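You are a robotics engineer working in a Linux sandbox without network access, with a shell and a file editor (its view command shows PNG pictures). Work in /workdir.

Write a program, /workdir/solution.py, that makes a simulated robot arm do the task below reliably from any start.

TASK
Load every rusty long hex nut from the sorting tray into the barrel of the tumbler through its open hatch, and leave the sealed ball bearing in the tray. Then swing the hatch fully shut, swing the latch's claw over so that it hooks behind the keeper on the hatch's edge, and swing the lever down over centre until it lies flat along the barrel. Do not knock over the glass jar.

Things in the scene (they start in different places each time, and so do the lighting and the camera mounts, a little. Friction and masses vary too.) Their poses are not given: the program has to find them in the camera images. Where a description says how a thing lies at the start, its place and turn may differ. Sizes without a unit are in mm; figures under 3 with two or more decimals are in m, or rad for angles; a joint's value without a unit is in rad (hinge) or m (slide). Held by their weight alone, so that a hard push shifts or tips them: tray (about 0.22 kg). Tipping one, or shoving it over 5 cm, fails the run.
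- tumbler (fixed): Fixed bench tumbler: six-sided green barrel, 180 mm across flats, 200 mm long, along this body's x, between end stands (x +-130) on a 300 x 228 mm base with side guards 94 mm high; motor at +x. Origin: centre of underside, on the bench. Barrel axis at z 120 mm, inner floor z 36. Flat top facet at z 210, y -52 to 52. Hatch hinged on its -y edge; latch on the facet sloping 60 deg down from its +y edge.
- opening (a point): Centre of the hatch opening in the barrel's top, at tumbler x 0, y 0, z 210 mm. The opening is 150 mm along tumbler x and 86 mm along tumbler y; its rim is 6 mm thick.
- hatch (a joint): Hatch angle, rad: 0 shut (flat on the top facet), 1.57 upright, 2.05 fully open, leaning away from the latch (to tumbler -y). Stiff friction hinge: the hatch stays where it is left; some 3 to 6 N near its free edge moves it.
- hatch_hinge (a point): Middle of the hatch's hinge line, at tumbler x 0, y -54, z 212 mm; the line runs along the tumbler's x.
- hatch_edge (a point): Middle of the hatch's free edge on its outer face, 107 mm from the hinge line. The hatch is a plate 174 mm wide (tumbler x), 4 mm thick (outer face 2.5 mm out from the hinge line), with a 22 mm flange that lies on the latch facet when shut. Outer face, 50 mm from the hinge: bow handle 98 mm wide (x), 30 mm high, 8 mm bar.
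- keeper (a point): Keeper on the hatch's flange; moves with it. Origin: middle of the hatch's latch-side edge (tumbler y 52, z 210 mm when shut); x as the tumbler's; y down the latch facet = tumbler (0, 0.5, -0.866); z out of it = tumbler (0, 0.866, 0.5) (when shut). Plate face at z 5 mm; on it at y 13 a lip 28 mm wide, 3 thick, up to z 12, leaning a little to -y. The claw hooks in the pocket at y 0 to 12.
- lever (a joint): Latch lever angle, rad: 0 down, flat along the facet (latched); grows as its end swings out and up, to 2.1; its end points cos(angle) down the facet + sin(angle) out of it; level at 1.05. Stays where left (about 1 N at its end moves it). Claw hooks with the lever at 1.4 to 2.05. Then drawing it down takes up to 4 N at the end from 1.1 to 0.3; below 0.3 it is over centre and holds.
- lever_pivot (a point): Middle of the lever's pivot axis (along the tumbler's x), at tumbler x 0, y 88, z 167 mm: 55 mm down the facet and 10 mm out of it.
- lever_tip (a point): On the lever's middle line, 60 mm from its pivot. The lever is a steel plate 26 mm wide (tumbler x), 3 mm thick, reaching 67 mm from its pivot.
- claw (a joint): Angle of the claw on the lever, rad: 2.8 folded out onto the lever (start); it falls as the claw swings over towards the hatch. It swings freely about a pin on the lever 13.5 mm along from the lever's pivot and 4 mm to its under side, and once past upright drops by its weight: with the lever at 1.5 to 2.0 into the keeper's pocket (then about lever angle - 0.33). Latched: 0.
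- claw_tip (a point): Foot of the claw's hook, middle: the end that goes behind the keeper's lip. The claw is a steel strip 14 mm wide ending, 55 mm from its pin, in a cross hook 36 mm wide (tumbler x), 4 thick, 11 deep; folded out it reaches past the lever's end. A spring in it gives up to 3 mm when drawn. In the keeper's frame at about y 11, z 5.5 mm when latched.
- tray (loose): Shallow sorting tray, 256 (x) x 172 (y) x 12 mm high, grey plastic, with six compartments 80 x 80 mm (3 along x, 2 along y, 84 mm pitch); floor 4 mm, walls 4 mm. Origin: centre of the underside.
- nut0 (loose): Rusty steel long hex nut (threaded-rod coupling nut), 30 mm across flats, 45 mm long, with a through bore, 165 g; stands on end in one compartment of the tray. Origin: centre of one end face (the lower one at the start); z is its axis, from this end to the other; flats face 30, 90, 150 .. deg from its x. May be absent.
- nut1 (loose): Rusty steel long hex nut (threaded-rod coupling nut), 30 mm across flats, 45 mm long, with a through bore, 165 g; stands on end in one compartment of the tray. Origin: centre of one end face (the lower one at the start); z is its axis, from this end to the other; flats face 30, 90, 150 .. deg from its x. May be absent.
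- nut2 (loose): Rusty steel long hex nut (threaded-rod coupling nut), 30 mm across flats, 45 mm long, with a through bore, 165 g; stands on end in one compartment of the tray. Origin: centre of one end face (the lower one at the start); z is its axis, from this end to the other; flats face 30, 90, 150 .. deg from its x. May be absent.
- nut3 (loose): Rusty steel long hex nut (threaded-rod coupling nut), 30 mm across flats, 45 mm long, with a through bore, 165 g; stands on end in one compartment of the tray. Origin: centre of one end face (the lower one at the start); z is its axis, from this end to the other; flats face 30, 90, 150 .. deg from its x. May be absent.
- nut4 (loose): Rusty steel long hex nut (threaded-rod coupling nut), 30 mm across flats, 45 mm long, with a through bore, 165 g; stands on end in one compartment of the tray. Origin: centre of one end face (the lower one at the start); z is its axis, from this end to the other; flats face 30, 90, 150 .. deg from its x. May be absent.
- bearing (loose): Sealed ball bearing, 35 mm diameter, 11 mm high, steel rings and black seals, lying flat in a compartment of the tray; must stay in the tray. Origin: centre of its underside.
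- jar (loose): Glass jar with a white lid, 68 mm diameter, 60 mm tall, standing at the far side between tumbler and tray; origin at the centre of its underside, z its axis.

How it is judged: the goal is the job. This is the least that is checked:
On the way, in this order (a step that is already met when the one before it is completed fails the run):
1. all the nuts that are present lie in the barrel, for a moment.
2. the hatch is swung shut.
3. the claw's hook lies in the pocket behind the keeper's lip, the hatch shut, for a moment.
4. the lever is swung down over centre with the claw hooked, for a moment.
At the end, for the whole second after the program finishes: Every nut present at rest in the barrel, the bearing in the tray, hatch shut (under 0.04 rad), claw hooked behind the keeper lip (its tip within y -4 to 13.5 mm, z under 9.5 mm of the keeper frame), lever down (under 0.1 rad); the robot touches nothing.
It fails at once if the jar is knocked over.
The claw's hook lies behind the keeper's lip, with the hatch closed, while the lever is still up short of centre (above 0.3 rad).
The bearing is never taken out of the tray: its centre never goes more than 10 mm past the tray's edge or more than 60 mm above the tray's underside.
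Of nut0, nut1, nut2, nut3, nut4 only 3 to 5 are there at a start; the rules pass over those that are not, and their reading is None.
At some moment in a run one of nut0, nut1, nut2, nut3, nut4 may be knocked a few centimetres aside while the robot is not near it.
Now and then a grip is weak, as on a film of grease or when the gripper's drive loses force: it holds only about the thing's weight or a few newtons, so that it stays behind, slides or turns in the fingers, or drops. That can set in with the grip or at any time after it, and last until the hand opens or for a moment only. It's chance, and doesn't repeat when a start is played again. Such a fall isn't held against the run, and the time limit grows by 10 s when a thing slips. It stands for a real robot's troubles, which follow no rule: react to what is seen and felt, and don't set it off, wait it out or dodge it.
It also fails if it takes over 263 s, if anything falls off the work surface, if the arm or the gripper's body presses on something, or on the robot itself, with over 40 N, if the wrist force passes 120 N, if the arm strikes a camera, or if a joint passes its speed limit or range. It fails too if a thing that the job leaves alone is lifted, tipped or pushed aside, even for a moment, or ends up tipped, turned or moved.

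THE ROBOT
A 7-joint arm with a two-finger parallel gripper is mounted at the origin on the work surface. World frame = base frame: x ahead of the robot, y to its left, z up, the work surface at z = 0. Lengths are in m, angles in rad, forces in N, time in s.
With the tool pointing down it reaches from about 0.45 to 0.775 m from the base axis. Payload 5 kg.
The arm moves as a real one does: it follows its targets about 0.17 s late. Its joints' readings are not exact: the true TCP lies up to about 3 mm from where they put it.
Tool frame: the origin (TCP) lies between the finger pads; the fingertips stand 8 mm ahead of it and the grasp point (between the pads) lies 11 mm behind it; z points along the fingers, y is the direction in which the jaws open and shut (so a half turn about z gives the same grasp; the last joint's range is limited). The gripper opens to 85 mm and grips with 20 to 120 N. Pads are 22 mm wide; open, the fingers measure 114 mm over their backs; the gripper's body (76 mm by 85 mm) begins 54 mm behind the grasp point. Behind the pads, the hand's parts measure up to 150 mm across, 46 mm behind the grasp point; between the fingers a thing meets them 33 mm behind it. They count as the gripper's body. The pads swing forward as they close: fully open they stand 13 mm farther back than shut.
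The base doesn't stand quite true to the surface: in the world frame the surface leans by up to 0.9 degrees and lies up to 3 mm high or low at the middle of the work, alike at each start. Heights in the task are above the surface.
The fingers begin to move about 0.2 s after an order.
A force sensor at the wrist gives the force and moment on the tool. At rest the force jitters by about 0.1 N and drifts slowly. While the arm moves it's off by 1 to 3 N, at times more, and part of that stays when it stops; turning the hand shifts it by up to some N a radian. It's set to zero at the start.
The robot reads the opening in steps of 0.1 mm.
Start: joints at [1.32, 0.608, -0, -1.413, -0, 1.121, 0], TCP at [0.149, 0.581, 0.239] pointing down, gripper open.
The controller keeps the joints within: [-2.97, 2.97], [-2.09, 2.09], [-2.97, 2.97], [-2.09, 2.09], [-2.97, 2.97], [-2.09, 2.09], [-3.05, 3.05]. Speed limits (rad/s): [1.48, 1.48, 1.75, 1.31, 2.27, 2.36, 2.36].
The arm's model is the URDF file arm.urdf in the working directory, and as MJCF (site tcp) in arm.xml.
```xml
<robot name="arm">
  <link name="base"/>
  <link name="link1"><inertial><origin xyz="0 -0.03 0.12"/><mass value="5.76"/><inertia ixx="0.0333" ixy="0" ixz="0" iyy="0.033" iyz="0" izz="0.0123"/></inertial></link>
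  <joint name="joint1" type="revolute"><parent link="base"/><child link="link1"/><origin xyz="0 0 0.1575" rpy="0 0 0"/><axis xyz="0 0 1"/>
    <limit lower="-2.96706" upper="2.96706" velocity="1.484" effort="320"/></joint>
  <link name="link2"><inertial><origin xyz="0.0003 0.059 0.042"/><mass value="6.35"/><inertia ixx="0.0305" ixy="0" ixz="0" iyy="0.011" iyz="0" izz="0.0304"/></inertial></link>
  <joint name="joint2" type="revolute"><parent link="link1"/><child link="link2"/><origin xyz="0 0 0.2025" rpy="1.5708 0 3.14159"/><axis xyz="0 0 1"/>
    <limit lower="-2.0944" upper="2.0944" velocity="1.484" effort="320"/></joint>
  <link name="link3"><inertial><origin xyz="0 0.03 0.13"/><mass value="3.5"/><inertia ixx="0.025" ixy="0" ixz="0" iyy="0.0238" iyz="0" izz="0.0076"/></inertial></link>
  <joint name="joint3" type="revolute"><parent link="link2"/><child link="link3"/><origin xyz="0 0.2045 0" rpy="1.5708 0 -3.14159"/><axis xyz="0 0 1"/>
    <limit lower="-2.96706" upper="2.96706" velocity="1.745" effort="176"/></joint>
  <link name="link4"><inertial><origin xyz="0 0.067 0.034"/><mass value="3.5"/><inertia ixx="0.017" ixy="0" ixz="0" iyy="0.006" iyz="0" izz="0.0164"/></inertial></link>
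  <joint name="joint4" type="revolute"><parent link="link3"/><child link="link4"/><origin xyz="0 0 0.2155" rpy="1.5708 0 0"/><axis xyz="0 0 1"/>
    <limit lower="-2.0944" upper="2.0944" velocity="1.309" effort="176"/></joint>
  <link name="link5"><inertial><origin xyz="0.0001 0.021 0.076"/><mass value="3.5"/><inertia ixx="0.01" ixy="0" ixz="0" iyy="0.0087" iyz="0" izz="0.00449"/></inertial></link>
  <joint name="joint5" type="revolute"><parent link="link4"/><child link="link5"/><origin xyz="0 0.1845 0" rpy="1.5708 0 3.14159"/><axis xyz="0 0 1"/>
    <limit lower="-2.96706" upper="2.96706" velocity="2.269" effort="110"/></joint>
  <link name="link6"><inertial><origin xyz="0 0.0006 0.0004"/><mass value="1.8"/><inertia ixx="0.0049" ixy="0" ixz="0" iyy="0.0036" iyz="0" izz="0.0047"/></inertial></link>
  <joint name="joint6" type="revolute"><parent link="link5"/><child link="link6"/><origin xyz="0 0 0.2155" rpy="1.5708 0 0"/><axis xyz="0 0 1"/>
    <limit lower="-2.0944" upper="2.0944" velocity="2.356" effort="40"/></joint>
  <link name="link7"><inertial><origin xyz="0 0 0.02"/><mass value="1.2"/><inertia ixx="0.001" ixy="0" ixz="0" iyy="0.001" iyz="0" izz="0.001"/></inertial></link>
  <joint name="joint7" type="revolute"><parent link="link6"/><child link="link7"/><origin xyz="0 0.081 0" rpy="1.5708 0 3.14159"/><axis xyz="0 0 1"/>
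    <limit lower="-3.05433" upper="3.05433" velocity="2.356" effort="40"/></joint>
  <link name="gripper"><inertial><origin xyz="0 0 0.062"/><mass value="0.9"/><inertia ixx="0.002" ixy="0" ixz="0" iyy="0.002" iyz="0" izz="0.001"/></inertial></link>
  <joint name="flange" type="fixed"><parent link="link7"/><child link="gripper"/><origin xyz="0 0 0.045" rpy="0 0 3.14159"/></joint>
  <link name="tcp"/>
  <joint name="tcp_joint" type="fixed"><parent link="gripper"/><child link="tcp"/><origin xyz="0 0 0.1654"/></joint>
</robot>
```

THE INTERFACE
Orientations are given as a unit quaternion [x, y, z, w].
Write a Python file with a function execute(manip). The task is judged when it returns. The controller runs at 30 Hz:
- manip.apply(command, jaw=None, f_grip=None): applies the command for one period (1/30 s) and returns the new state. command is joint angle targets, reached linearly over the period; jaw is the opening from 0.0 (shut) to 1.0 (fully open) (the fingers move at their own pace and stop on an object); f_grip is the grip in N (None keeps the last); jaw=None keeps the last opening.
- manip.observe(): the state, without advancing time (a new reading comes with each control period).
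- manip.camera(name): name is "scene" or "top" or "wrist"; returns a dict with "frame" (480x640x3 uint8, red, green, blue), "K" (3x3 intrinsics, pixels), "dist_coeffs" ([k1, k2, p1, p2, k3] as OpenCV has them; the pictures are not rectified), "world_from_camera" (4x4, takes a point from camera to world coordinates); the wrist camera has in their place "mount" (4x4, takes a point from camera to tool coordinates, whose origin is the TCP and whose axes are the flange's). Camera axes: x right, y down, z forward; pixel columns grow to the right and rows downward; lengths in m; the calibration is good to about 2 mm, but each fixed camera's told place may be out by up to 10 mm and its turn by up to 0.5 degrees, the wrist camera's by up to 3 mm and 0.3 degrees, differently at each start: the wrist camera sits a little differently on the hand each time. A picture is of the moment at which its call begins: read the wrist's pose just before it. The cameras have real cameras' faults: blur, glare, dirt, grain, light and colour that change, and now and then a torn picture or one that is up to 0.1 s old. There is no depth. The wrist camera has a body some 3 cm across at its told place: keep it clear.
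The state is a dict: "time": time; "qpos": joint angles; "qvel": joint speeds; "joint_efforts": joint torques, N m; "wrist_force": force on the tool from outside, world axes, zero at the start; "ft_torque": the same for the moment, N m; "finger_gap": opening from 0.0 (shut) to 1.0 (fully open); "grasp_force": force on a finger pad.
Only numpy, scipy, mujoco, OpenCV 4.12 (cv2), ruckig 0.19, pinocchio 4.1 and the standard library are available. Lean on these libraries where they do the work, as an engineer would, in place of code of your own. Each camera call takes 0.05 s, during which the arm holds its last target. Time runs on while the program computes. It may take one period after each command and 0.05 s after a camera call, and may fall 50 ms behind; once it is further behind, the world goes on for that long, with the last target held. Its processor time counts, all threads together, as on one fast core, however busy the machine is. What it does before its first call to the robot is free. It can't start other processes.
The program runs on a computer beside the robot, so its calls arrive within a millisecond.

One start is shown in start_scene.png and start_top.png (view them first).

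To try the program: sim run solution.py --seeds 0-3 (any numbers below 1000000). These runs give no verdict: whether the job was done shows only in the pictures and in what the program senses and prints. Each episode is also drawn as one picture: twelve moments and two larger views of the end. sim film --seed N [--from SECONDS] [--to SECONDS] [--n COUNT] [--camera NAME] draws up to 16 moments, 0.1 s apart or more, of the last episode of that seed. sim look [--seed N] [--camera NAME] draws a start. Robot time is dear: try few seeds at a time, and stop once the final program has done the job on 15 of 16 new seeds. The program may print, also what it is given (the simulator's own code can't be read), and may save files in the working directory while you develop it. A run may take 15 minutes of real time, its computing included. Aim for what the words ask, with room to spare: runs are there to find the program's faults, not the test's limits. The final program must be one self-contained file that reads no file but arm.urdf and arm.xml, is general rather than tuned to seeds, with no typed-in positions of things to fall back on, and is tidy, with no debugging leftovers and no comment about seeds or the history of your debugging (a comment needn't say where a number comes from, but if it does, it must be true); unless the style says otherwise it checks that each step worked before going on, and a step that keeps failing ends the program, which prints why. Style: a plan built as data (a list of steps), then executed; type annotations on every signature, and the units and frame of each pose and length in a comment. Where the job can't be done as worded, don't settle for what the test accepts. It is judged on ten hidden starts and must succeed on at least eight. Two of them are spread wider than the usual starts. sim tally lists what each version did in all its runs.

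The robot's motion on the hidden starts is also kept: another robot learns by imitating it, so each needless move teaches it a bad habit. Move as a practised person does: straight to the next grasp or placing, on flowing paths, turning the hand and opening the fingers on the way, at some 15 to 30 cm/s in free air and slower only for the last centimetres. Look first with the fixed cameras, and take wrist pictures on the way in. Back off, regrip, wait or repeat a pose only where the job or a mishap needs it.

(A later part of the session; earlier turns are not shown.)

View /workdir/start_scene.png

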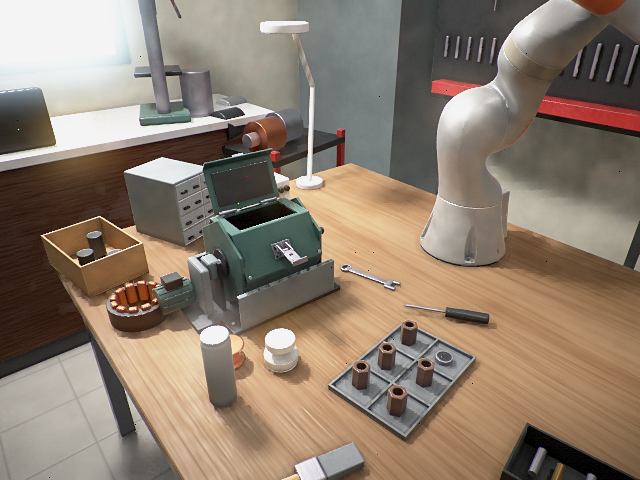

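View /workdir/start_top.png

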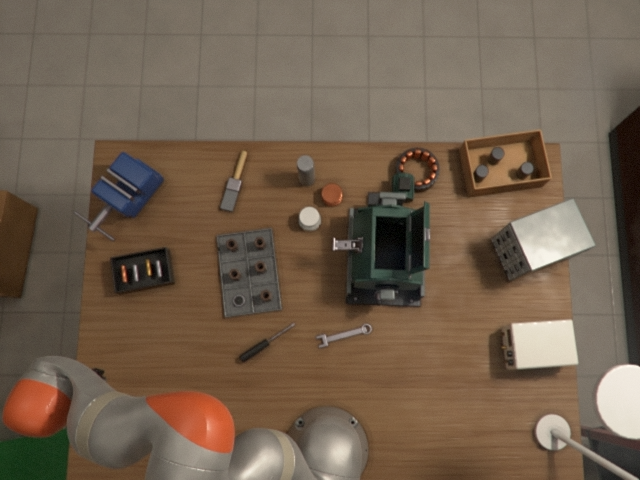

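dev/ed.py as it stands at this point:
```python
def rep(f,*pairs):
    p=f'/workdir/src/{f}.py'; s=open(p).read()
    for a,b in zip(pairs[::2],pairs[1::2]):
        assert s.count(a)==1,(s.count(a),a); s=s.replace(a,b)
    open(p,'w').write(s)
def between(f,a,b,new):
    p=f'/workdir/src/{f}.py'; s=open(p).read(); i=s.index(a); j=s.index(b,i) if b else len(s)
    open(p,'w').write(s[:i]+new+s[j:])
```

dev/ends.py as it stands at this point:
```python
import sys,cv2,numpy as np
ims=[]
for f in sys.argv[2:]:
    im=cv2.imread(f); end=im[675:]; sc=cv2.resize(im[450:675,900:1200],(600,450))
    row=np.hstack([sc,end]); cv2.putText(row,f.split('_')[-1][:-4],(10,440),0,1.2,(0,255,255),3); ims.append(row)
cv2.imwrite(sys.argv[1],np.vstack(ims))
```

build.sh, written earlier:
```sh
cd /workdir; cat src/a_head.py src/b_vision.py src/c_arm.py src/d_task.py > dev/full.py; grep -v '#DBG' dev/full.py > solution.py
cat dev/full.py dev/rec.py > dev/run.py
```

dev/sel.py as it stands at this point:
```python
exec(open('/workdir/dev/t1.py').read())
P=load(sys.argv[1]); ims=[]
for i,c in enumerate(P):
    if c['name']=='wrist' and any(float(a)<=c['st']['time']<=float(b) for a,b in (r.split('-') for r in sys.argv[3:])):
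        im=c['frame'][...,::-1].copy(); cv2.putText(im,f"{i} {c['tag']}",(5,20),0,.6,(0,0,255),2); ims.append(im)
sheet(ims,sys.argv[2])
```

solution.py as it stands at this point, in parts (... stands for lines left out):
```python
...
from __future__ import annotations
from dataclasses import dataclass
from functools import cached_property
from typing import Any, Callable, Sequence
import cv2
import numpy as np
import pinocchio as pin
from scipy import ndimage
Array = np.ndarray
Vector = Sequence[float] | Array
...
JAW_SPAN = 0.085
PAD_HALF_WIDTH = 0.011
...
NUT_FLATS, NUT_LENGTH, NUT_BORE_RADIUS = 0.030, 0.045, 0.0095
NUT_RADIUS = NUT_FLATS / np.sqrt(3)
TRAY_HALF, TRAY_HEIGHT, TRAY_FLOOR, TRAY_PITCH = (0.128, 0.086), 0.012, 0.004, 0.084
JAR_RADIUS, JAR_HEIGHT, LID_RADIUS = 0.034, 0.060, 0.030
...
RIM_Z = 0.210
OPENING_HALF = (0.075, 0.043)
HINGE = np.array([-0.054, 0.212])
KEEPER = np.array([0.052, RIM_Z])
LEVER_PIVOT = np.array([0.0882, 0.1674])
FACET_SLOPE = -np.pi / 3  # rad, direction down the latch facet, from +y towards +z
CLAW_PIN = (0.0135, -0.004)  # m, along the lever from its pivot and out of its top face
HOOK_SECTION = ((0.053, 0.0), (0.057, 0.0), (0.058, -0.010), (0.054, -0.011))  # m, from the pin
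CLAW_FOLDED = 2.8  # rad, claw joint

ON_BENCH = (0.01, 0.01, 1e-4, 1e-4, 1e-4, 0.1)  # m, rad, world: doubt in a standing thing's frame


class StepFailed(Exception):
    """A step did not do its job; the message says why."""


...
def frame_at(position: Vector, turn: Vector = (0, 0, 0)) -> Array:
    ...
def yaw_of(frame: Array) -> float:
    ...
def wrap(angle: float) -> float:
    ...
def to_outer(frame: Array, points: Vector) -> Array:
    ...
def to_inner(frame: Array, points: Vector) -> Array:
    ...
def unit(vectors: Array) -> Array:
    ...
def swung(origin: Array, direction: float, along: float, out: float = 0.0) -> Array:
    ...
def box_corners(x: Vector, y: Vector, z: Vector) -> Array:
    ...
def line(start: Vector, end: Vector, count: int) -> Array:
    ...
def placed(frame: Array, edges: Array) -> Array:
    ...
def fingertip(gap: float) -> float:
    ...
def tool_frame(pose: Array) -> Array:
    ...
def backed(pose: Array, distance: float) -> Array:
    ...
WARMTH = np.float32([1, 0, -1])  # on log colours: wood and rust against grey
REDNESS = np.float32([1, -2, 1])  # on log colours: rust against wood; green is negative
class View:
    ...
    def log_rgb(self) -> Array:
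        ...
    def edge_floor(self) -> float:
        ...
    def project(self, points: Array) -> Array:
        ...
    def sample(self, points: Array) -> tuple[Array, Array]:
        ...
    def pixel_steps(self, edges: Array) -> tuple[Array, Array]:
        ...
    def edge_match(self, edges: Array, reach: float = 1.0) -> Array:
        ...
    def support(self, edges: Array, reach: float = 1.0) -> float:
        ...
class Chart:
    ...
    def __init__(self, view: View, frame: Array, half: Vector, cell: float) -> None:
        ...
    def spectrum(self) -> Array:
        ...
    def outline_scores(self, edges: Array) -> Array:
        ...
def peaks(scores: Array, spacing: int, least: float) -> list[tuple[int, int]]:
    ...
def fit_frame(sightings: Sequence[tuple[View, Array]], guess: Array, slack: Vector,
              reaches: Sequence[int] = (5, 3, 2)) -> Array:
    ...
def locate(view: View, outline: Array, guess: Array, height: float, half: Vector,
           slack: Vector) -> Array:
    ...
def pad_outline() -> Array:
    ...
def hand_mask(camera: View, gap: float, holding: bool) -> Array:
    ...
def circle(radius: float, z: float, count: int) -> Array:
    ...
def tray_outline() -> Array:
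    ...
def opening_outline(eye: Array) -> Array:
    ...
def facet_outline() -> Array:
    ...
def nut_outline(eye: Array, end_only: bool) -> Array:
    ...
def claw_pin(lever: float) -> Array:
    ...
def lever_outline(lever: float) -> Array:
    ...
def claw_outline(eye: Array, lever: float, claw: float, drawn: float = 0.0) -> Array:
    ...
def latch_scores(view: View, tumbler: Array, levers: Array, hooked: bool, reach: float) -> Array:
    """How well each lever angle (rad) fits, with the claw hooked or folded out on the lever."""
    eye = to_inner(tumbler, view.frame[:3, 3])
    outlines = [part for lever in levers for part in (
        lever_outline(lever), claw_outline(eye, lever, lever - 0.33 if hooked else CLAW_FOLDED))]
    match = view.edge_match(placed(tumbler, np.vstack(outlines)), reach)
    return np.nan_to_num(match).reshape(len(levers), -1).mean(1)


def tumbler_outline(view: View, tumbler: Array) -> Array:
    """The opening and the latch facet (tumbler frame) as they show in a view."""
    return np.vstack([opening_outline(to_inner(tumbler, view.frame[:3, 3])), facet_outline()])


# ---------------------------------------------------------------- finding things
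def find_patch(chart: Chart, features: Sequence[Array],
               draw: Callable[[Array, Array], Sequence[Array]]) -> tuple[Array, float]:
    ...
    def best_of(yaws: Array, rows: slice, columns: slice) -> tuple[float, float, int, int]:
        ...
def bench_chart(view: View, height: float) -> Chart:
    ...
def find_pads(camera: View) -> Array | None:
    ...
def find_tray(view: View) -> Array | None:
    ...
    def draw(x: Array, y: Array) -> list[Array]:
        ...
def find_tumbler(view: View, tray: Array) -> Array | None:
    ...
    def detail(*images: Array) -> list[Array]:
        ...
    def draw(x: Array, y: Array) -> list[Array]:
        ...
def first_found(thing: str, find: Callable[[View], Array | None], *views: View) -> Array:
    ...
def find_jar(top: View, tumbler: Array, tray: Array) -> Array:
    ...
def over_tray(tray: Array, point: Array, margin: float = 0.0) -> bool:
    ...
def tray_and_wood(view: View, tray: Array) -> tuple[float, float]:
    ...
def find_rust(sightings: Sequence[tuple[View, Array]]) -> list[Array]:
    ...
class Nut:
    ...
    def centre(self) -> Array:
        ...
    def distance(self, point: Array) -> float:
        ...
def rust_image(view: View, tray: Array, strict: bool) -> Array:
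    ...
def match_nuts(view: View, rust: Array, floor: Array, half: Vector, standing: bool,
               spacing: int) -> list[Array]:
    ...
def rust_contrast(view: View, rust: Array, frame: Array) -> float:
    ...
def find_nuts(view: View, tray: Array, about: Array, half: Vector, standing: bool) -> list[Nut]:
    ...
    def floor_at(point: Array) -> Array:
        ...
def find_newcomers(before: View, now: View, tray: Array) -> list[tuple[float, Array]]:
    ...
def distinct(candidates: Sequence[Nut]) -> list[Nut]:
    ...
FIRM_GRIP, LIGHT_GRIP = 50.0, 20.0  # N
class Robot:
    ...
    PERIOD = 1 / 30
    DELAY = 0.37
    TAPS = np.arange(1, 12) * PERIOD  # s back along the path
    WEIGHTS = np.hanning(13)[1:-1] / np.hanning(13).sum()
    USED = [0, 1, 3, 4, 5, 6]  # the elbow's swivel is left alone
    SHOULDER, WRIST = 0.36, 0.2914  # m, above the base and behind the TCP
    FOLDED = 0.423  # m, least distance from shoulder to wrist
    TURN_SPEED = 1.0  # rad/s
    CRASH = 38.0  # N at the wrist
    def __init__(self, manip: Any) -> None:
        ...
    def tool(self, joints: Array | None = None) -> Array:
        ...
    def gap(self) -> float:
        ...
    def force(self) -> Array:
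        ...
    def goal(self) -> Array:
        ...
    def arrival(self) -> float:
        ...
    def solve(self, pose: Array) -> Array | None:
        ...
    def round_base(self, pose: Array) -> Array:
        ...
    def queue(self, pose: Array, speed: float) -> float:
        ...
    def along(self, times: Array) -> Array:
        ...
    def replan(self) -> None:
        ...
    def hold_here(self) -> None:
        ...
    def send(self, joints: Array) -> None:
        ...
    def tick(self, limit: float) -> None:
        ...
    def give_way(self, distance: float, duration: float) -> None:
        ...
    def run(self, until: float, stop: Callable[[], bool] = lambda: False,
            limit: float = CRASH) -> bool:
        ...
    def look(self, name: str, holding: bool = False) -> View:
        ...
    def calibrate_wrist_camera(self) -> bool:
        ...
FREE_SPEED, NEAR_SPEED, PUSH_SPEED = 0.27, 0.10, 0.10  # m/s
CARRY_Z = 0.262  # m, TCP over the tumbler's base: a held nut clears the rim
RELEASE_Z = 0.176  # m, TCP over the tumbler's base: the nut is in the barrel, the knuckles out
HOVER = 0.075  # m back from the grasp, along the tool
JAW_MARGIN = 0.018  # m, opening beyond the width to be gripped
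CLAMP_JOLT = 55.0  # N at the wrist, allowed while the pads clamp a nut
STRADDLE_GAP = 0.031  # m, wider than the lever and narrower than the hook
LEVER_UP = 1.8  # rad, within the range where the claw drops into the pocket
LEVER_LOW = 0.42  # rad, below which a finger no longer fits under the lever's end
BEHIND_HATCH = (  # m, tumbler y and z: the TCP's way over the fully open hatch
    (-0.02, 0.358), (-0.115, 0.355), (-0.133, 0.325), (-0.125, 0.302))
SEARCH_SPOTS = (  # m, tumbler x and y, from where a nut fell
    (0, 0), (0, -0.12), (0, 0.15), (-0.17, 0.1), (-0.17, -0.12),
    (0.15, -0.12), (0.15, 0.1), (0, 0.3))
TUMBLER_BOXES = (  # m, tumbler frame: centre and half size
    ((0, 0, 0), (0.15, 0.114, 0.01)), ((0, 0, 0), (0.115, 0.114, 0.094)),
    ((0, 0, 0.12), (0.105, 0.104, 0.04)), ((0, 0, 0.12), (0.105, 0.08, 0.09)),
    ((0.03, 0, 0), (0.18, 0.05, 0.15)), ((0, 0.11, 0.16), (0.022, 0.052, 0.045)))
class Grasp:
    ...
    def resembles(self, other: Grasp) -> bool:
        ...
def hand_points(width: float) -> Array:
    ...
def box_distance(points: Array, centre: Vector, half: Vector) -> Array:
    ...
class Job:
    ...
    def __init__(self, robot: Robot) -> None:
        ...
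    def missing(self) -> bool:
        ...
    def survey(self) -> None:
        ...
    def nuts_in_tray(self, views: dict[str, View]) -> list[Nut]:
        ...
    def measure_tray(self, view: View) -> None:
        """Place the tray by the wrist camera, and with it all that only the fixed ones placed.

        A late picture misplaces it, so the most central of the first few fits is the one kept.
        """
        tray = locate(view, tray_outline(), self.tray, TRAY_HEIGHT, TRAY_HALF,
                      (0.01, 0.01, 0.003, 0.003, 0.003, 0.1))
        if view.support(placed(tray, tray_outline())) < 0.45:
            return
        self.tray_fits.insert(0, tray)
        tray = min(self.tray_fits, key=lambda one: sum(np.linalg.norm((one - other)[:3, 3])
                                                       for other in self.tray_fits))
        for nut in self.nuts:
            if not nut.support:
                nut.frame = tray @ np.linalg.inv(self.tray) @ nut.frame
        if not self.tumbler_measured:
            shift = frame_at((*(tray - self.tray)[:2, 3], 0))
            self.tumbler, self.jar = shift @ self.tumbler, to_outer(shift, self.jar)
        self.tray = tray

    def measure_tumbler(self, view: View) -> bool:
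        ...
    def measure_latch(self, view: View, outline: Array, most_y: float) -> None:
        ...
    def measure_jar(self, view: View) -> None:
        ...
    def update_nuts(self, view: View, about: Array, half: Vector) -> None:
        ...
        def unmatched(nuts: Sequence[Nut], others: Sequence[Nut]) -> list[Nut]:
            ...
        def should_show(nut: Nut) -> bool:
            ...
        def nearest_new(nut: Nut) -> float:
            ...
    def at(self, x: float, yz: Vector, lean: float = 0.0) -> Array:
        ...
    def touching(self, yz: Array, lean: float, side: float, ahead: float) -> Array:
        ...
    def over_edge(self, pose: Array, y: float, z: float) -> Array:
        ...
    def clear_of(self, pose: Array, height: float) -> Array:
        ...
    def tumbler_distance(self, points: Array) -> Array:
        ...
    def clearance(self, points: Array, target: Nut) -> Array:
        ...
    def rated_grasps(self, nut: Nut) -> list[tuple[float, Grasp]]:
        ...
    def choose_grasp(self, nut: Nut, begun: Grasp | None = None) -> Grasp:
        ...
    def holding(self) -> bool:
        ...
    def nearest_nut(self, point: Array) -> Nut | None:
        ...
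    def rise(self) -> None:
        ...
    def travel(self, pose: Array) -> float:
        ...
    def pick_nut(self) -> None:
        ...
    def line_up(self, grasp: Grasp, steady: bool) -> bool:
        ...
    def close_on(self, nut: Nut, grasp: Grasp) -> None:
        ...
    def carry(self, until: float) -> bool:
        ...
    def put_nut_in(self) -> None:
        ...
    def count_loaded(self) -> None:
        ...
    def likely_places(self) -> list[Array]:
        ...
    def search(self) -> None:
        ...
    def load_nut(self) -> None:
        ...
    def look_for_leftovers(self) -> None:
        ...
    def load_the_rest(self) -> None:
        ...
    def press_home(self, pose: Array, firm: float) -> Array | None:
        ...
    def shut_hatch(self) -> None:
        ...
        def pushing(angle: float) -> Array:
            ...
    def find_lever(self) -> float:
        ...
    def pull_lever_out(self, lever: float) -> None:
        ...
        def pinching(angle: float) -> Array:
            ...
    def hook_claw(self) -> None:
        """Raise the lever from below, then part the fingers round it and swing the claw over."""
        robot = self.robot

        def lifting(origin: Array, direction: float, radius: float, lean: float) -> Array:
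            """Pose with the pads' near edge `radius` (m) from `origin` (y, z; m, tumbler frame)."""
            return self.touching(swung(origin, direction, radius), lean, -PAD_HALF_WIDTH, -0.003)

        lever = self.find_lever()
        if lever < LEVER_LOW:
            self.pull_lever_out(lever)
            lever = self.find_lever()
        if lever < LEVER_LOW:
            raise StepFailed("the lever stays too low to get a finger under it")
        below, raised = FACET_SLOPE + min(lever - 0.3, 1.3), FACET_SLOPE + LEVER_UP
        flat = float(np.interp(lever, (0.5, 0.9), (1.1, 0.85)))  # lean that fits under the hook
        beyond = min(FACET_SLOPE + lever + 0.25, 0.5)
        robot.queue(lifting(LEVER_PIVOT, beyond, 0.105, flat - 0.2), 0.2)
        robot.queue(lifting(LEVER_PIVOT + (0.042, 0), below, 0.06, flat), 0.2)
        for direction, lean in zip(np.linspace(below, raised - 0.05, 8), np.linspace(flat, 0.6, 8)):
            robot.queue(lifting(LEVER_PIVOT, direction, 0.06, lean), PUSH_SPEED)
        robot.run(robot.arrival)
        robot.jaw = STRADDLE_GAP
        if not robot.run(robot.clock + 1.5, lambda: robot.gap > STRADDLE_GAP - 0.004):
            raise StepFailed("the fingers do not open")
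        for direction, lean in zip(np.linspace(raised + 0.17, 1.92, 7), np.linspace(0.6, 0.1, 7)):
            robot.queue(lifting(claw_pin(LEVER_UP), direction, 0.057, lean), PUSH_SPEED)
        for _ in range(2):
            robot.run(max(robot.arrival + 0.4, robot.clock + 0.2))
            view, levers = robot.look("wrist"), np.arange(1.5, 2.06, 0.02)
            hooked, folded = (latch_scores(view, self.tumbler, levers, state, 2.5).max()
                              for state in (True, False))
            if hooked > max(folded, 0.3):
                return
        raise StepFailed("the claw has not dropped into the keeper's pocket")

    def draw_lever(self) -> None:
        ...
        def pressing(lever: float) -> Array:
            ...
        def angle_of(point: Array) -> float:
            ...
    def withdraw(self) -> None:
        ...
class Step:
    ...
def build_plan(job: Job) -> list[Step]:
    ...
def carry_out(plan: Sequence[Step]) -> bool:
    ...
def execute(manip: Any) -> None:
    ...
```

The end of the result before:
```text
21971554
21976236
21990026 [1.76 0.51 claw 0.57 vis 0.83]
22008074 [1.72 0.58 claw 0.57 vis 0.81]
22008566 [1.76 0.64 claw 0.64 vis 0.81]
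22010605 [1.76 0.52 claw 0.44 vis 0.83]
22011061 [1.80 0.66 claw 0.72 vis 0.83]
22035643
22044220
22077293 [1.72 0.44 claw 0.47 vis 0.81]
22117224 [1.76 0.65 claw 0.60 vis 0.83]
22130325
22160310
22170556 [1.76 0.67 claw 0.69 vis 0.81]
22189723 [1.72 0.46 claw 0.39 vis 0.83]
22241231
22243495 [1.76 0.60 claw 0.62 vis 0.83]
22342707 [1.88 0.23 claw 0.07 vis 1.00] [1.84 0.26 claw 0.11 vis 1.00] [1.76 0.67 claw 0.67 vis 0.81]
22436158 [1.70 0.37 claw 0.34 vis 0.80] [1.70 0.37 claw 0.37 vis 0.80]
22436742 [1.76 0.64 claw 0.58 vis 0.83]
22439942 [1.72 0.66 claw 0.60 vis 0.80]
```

```bash
cd /workdir && python - <<'E'
import sys; sys.path.insert(0,'dev')
from ed import *
rep('d_task','''        tray = locate(view, tray_outline(), self.tray, TRAY_HEIGHT, TRAY_HALF,
                      (0.01, 0.01, 0.003, 0.003, 0.003, 0.1))
''','''        level = frame_at((*self.tray[:2, 3], 0), (0, 0, yaw_of(self.tray)))
        tray = locate(view, tray_outline(), level, TRAY_HEIGHT, TRAY_HALF,
                      (0.01, 0.01, 0.002, 0.003, 0.003, 0.1))
''')
between('d_task','            view, levers = robot.look("wrist"), np.arange(1.5','        raise StepFailed("the claw has not','''            if claw_is_hooked(robot.look("wrist"), self.tumbler):
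                return
''')
rep('b_vision','def tumbler_outline(','''def claw_is_hooked(view: View, tumbler: Array) -> bool:
    """Whether a wrist view shows the lever up and the claw lying in the keeper's pocket."""
    levers, eye = np.arange(1.0, 2.1, 0.02), to_inner(tumbler, view.frame[:3, 3])
    lever = levers[latch_scores(view, tumbler, levers, True, 2.5).argmax()]
    claw = placed(tumbler, claw_outline(eye, lever, lever - CLAW_HOOKED))
    return bool(lever > 1.4 and view.support(claw, 2.5) > 0.22)


def tumbler_outline(''','''        lever_outline(lever), claw_outline(eye, lever, lever - 0.33 if hooked else CLAW_FOLDED))]''','''        lever_outline(lever),
        claw_outline(eye, lever, lever - CLAW_HOOKED if hooked else CLAW_FOLDED))]''')
rep('a_head','CLAW_FOLDED = 2.8  # rad, claw joint\n','CLAW_FOLDED = 2.8  # rad, claw joint\nCLAW_HOOKED = 0.33  # rad, lever joint less claw joint, with the hook in the pocket\n')
E
sh dev/build.sh; awk 'length>100' solution.py; grep -n "print" solution.py; python - <<'E'
exec(open('/workdir/dev/t1.py').read())
for f in ('r_22342707','r_22436158','r_22189723'):
    for c in load(f):
        if c['name']!='wrist': continue
        loc=to_inner(c['tum'],(c['T']@np.linalg.inv(c['mount']))[:3,3])
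        if .029<c["st"]["finger_gap"]*.085<.056 and abs(loc[0])<.005 and .04<loc[1]<.13 and .19<loc[2]<.245 and not c["holding"]: print(f,claw_is_hooked(V(c),c['tum']))
E
md5sum solution.py; sim run solution.py --seeds 500-503 2>&1 | cut -c1-220; python dev/ends.py /tmp/a.png $(ls -t pics/film_*_50[0-3].png | head -4 | sort)
```

View /tmp/a.png

```text
933:            print("The pads do not show clearly, so the wrist camera's told place is used.")
1231:                print("The nut slipped out over the opening and fell into the barrel.")
1304:        print("The nut fell at the opening and is not on the bench: taken to be in the barrel.")
1520:                print(f"{step.name}: {failure}")
1522:            print(f"Stopped: could not {step.name} in {step.tries} tries.")
1531:        print(f"Done: {job.loaded} nuts loaded, hatch shut, latch fastened.")
r_22342707 False
r_22342707 False
r_22342707 True
r_22436158 True
r_22436158 True
r_22189723 True
45b675ba9b7b9ed493745af1c28d17f5  solution.py
seed 500: ran (40.67 s, 0.1 s of it while the program computed)
  peaks (forces smoothed over 0.04 s; joint_speed as a share of its limit): {'wrist_N': 23.66, 'joint_speed': 0.48}
  printed:
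    Done: 4 nuts loaded, hatch shut, latch fastened.
seed 501: ran (33.18 s, 0.1 s of it while the program computed)
  peaks (forces smoothed over 0.04 s; joint_speed as a share of its limit): {'wrist_N': 19.04, 'joint_speed': 0.47}
  printed:
    Done: 3 nuts loaded, hatch shut, latch fastened.
seed 502: ran (45.07 s, 0.27 s of it while the program computed)
  peaks (forces smoothed over 0.04 s; joint_speed as a share of its limit): {'wrist_N': 33.02, 'joint_speed': 0.46}
  printed:
    Done: 5 nuts loaded, hatch shut, latch fastened.
seed 503: ran (39.21 s, 0.16 s of it while the program computed)
  peaks (forces smoothed over 0.04 s; joint_speed as a share of its limit): {'wrist_N': 23.05, 'joint_speed': 0.5}
  printed:
    Done: 4 nuts loaded, hatch shut, latch fastened.
seed 500 drawn, picture: /workdir/pics/film_90_500.png
seed 501 drawn, picture: /workdir/pics/film_90_501.png
seed 502 drawn, picture: /workdir/pics/film_90_502.png
seed 503 drawn, picture: /workdir/pics/film_90_503.png
4 run
```

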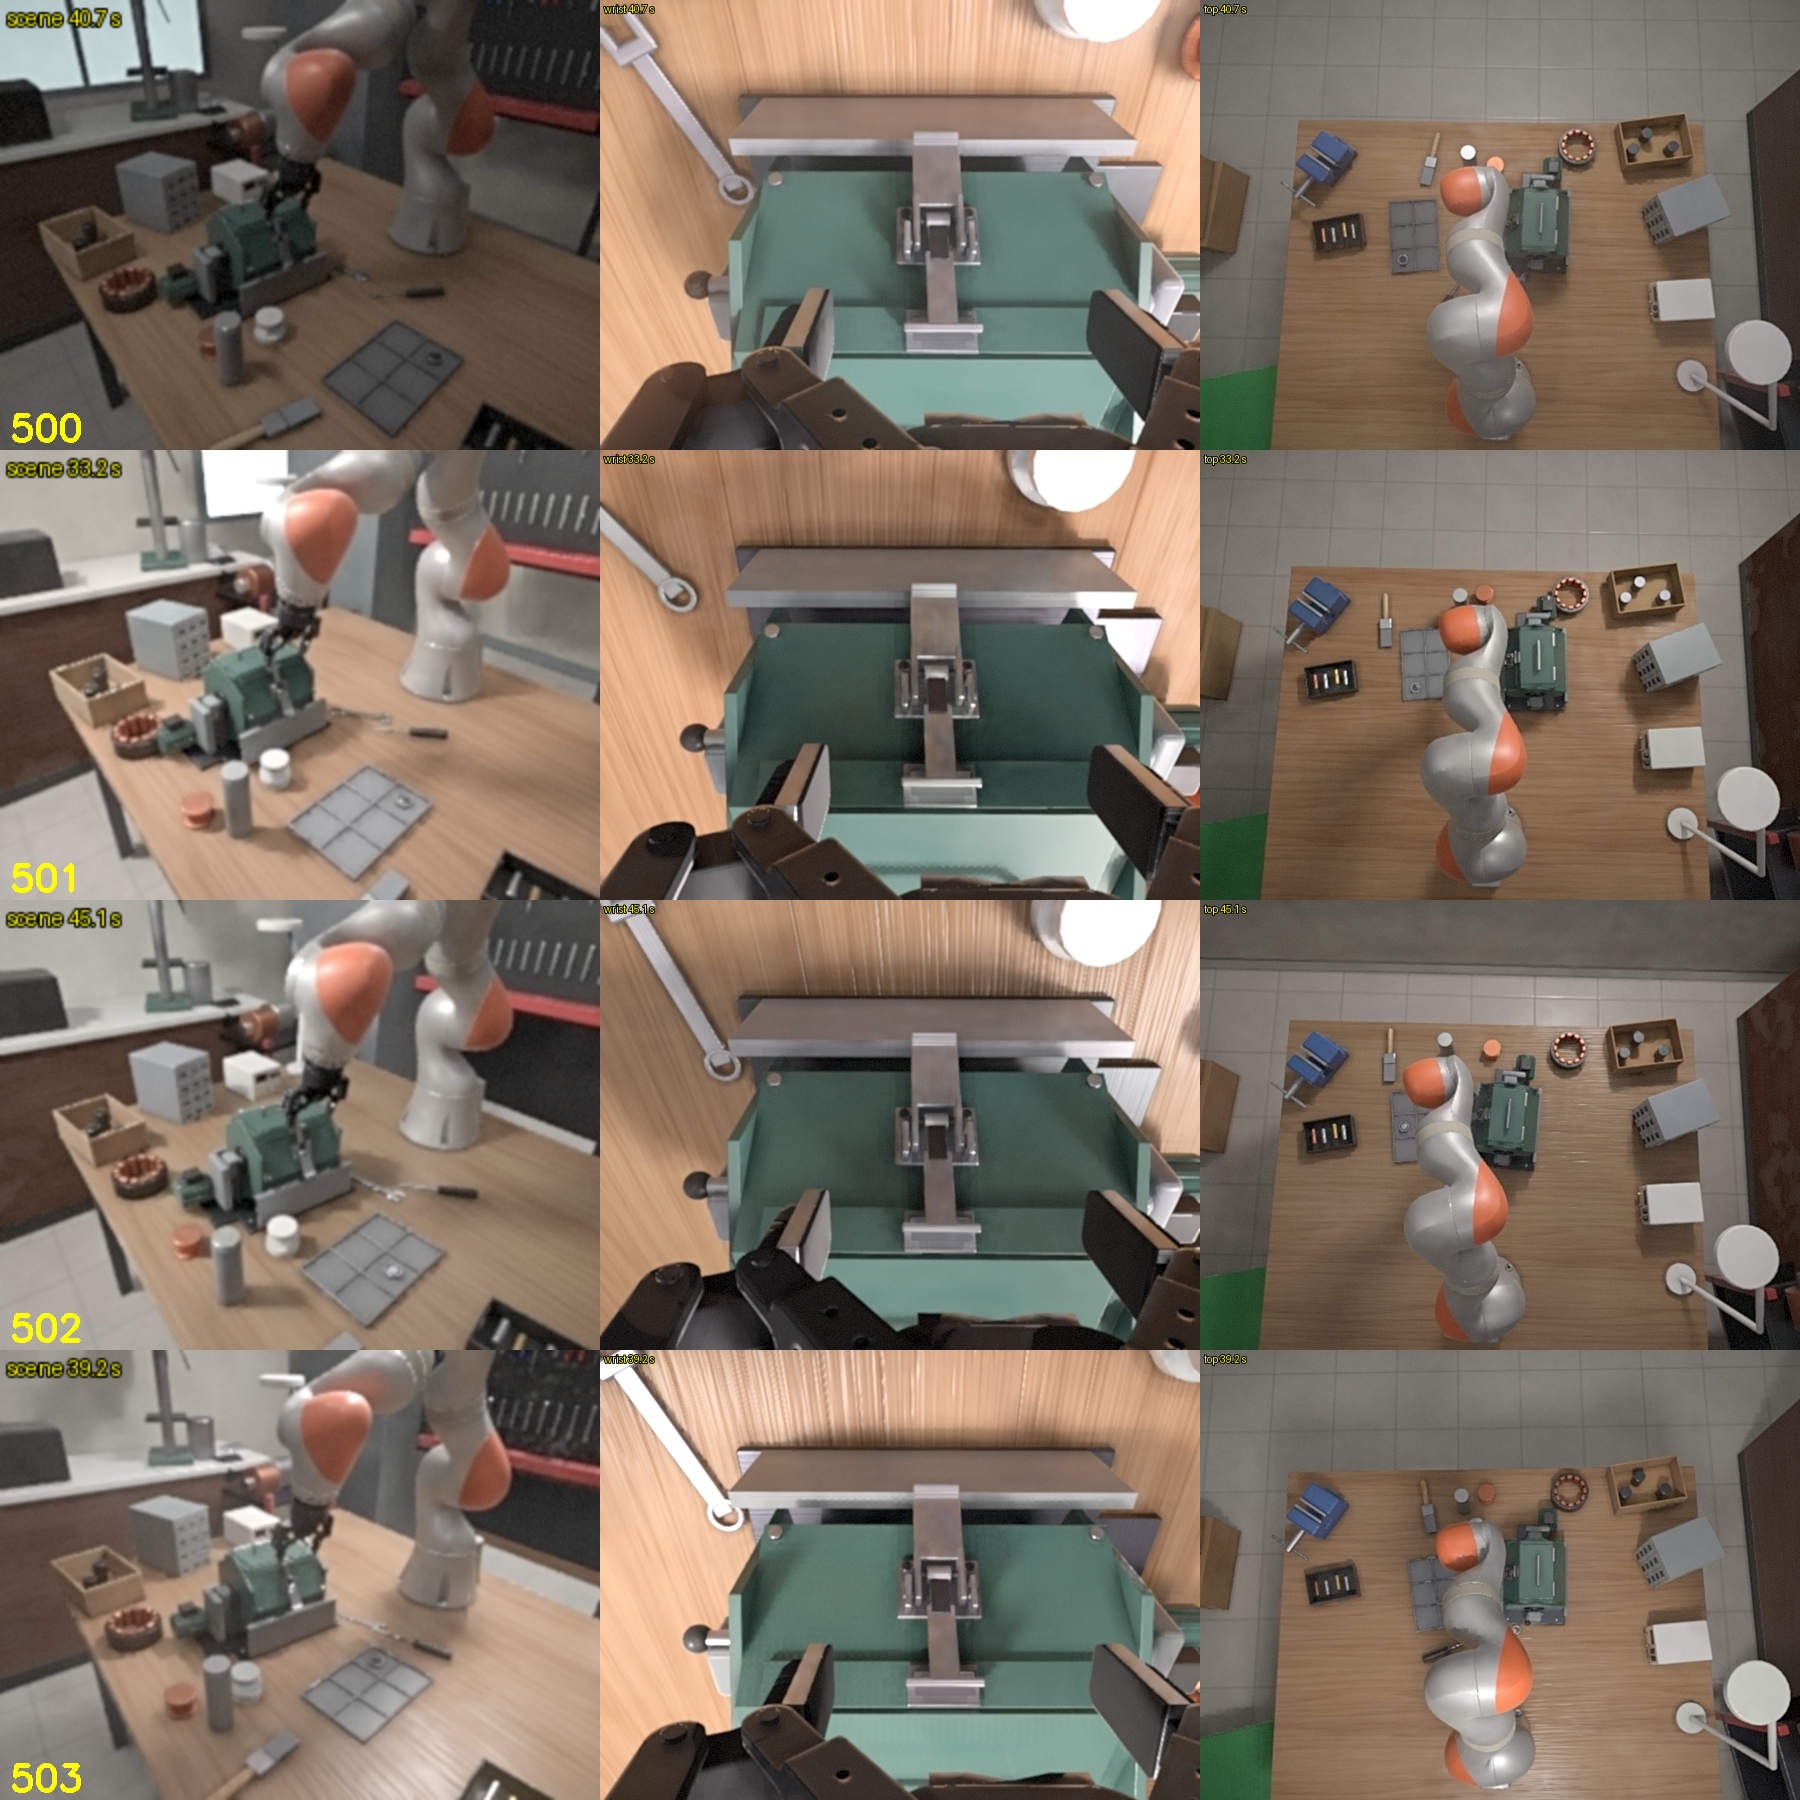

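```bash
cd /workdir && sim run solution.py --seeds 504-507 2>&1 | cut -c1-220; python dev/ends.py /tmp/a.png $(ls -t pics/film_*_50[4-7].png | head -4 | sort)
```

View /tmp/a.png

```text
seed 504: ran (35.06 s, 0.17 s of it while the program computed)
  peaks (forces smoothed over 0.04 s; joint_speed as a share of its limit): {'wrist_N': 30.67, 'joint_speed': 0.59}
  printed:
    Done: 3 nuts loaded, hatch shut, latch fastened.
seed 505: ran (32.85 s, 0.2 s of it while the program computed)
  peaks (forces smoothed over 0.04 s; joint_speed as a share of its limit): {'wrist_N': 20.1, 'joint_speed': 0.57}
  printed:
    Done: 3 nuts loaded, hatch shut, latch fastened.
seed 506: ran (55.61 s, 1.23 s of it while the program computed)
  peaks (forces smoothed over 0.04 s; joint_speed as a share of its limit): {'wrist_N': 27.51, 'joint_speed': 0.56}
  printed:
    load nut 2: the nut is no longer where it was
    load nut 2: the nut is no longer where it was
    load nut 3: the nut is no longer where it was
    load nut 4: the nut is no longer where it was
    Done: 4 nuts loaded, hatch shut, latch fastened.
seed 507: ran (33.62 s, 0.38 s of it while the program computed)
  peaks (forces smoothed over 0.04 s; joint_speed as a share of its limit): {'wrist_N': 25.6, 'joint_speed': 0.45}
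  printed:
    Done: 3 nuts loaded, hatch shut, latch fastened.
seed 504 drawn, picture: /workdir/pics/film_94_504.png
seed 505 drawn, picture: /workdir/pics/film_94_505.png
seed 506 drawn, picture: /workdir/pics/film_94_506.png
seed 507 drawn, picture: /workdir/pics/film_94_507.png
4 run
```

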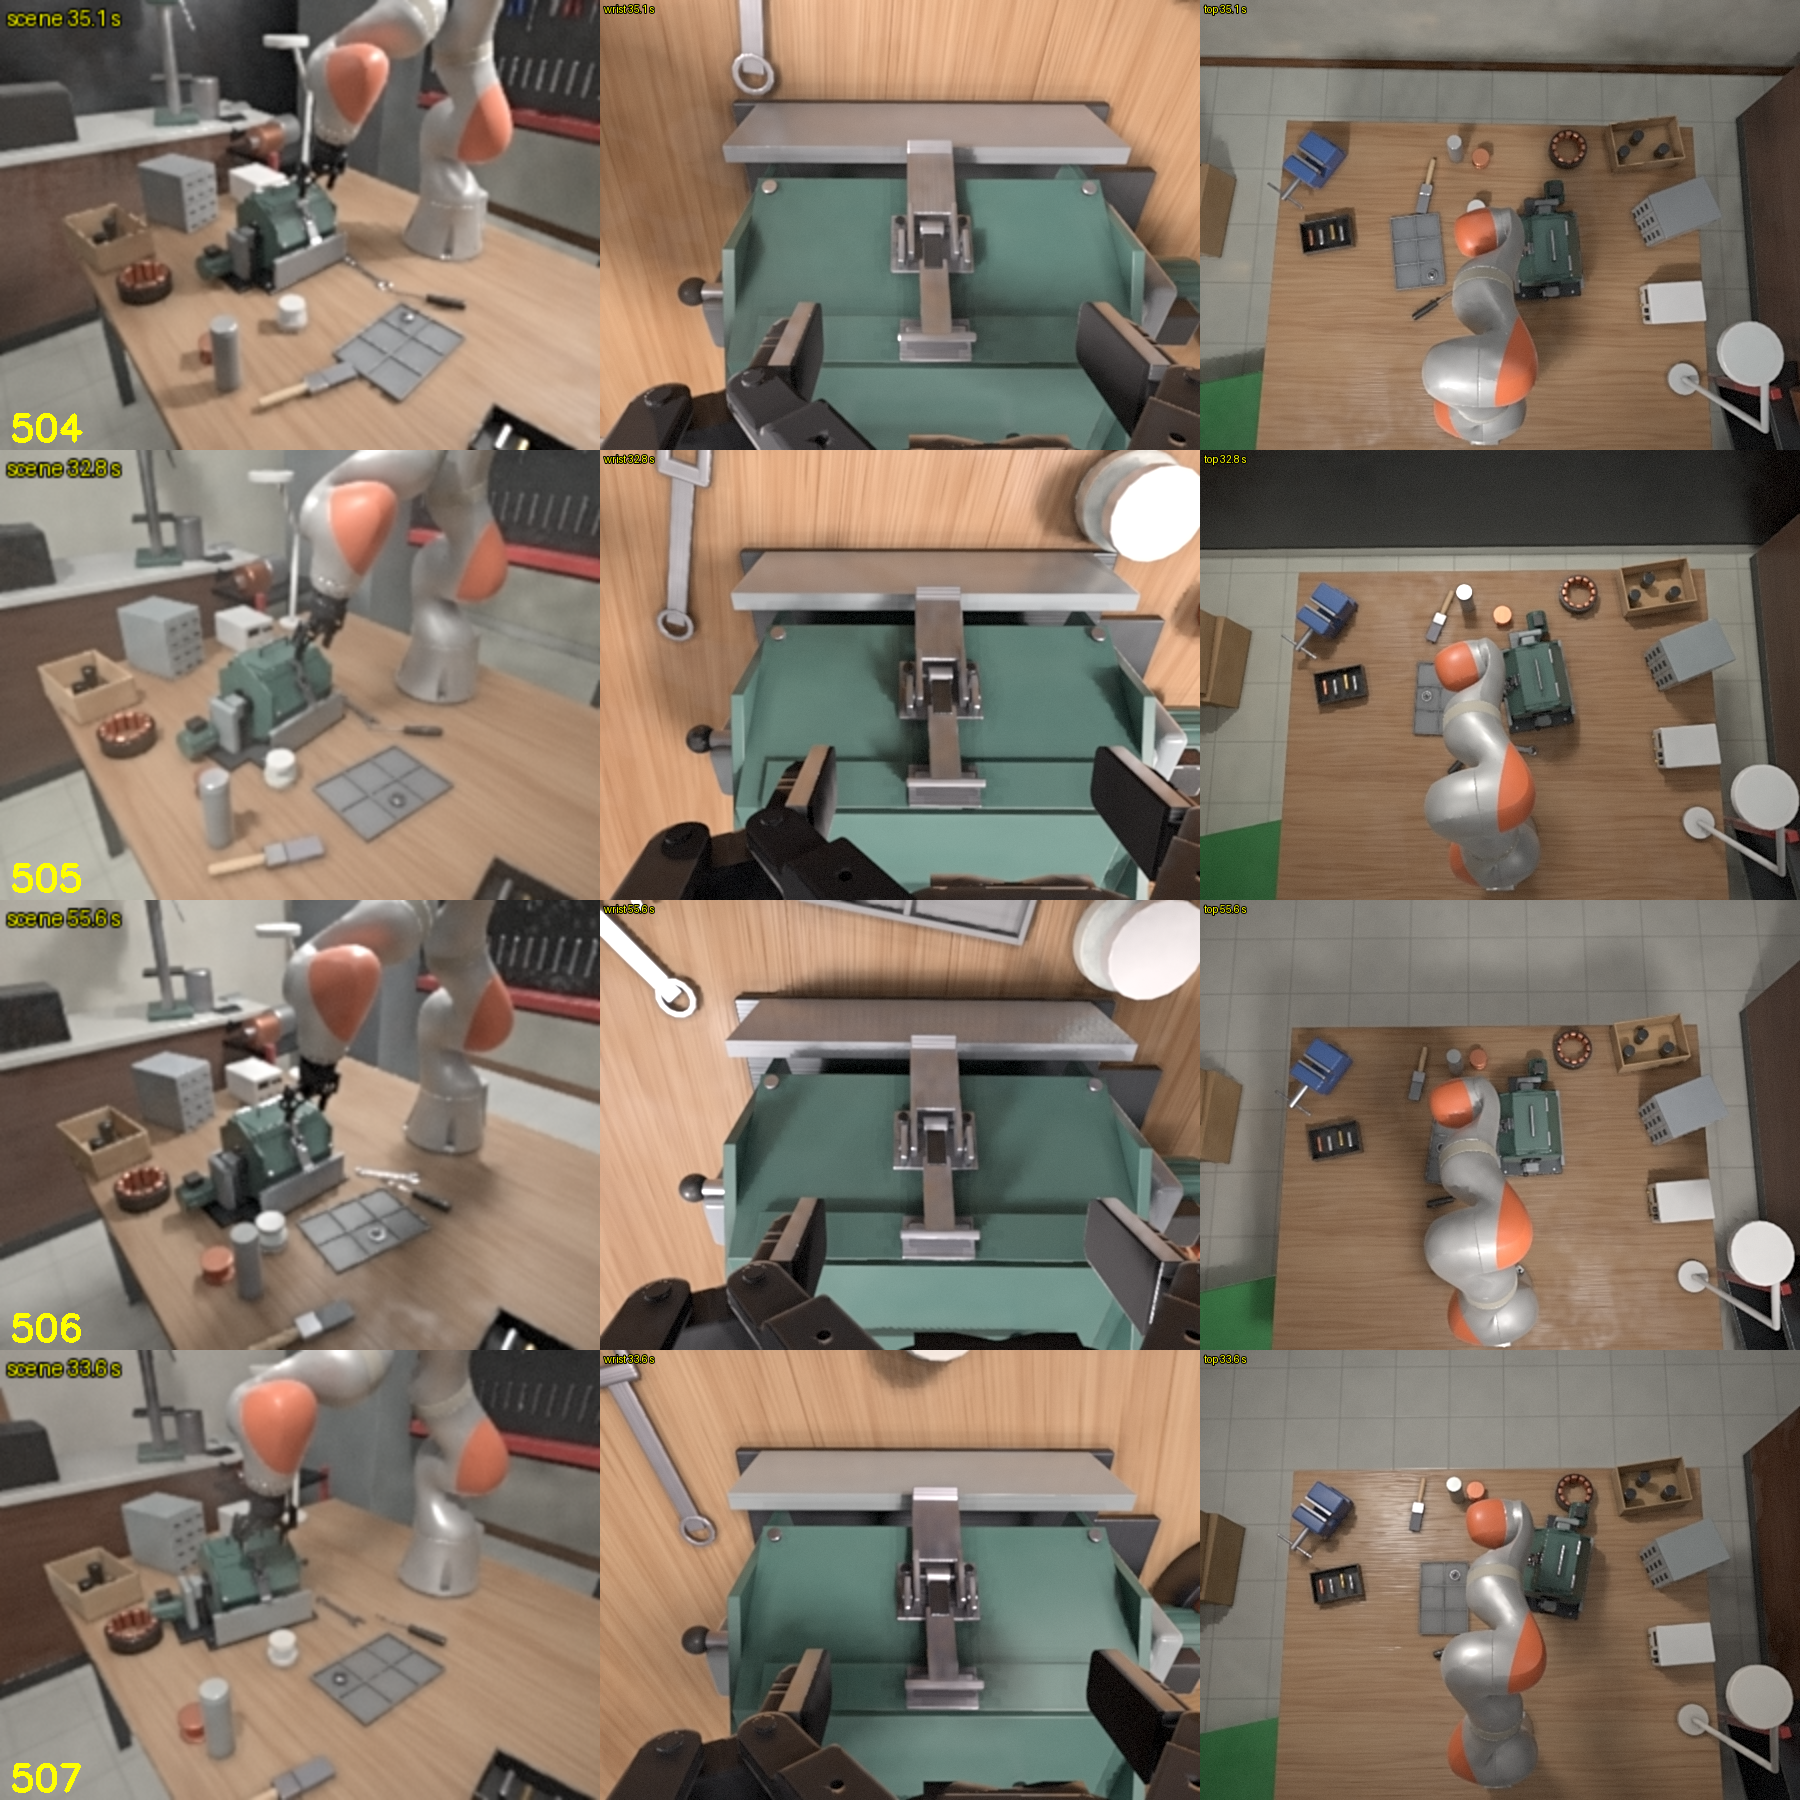

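```bash
cd /workdir && sim run dev/run.py --seeds 506 2>&1 | cut -c1-200 | tee /tmp/o.txt; python dev/sel.py $(grep -o "r_[0-9]*" /tmp/o.txt | tail -1) /tmp/a.png 2-13
```

View /tmp/a.png

```text
seed 506: ran (41.23 s, 0.75 s of it while the program computed)
  peaks (forces smoothed over 0.04 s; joint_speed as a share of its limit): {'wrist_N': 21.76, 'joint_speed': 0.52}
  printed:
    tray [493.891 151.881  -3.19 ] 0.723960280418396
    3.2 nuts [(486, 107, 23, 'S', 0.69), (401, 115, 23, 'S', 0.67), (570, 94, 23, 'S', 0.65), (575, 177, 23, 'S', 0.58)] 0
    tray [494.226 152.254  -2.866] 0.6434956789016724
    3.6 nuts [(486, 107, 24, 'S', 0.62), (570, 95, 24, 'S', 0.61)] 2
    4.9 grip 0.029129918032786885 49.274645978584886 [0.57  0.095 0.026 1.303 0.25 ]
    tumbler [-2.251 -2.202  0.599] [0.    0.002 1.   ] [ 0.543 -0.11   0.001] 0.5169211626052856
    8.3 loaded
    10.3 nuts [] 3
    tray [488.864 154.05   -1.874] 0.6050847768783569
    10.6 nuts [(576, 179, 23, 'S', 0.59)] 2
    tray [489.033 153.957  -2.868] 0.6096383929252625
    10.9 nuts [(487, 109, 23, 'S', 0.56)] 2
    12.6 grip 0.029129918032786885 48.85930588468909 [0.487 0.109 0.025 2.069 0.   ]
    15.4 loaded
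    17.4 nuts [] 2
    tray [488.021 150.882  -0.019] 0.7005232572555542
    17.6 nuts [] 2
    17.9 nuts [(402, 118, 23, 'S', 0.6)] 1
    19.4 grip 0.029129918032786885 48.74765492829283 [ 0.402  0.118  0.025  1.864 -0.25 ]
    22.0 loaded
    23.7 nuts [] 1
    24.0 nuts [(575, 177, 24, 'S', 0.59)] 0
    25.5 grip 0.029129918032786885 49.75772408768535 [0.575 0.177 0.026 1.533 0.   ]
    28.1 loaded
    31.9 press [-2.238  0.735 14.814] [  0.101  29.798 220.507]
    latch [1.945 0.313 0.004] 0.47847920656204224
    lever False 0.8999999999999999 0.5133187
    latch [-0.576 -0.52  -0.006] 0.6816945672035217
    38.5 press [-2.874  7.717 11.247] [  0.086 123.249 129.519]
    flat -0.009575403095688162
    final 0.4742920398712158 0.10586367547512054 0.835459291934967
    Done: 4 nuts loaded, hatch shut, latch fastened.
    r_22496060
seed 506 drawn, picture: /workdir/pics/film_95_506.png
1 run
```

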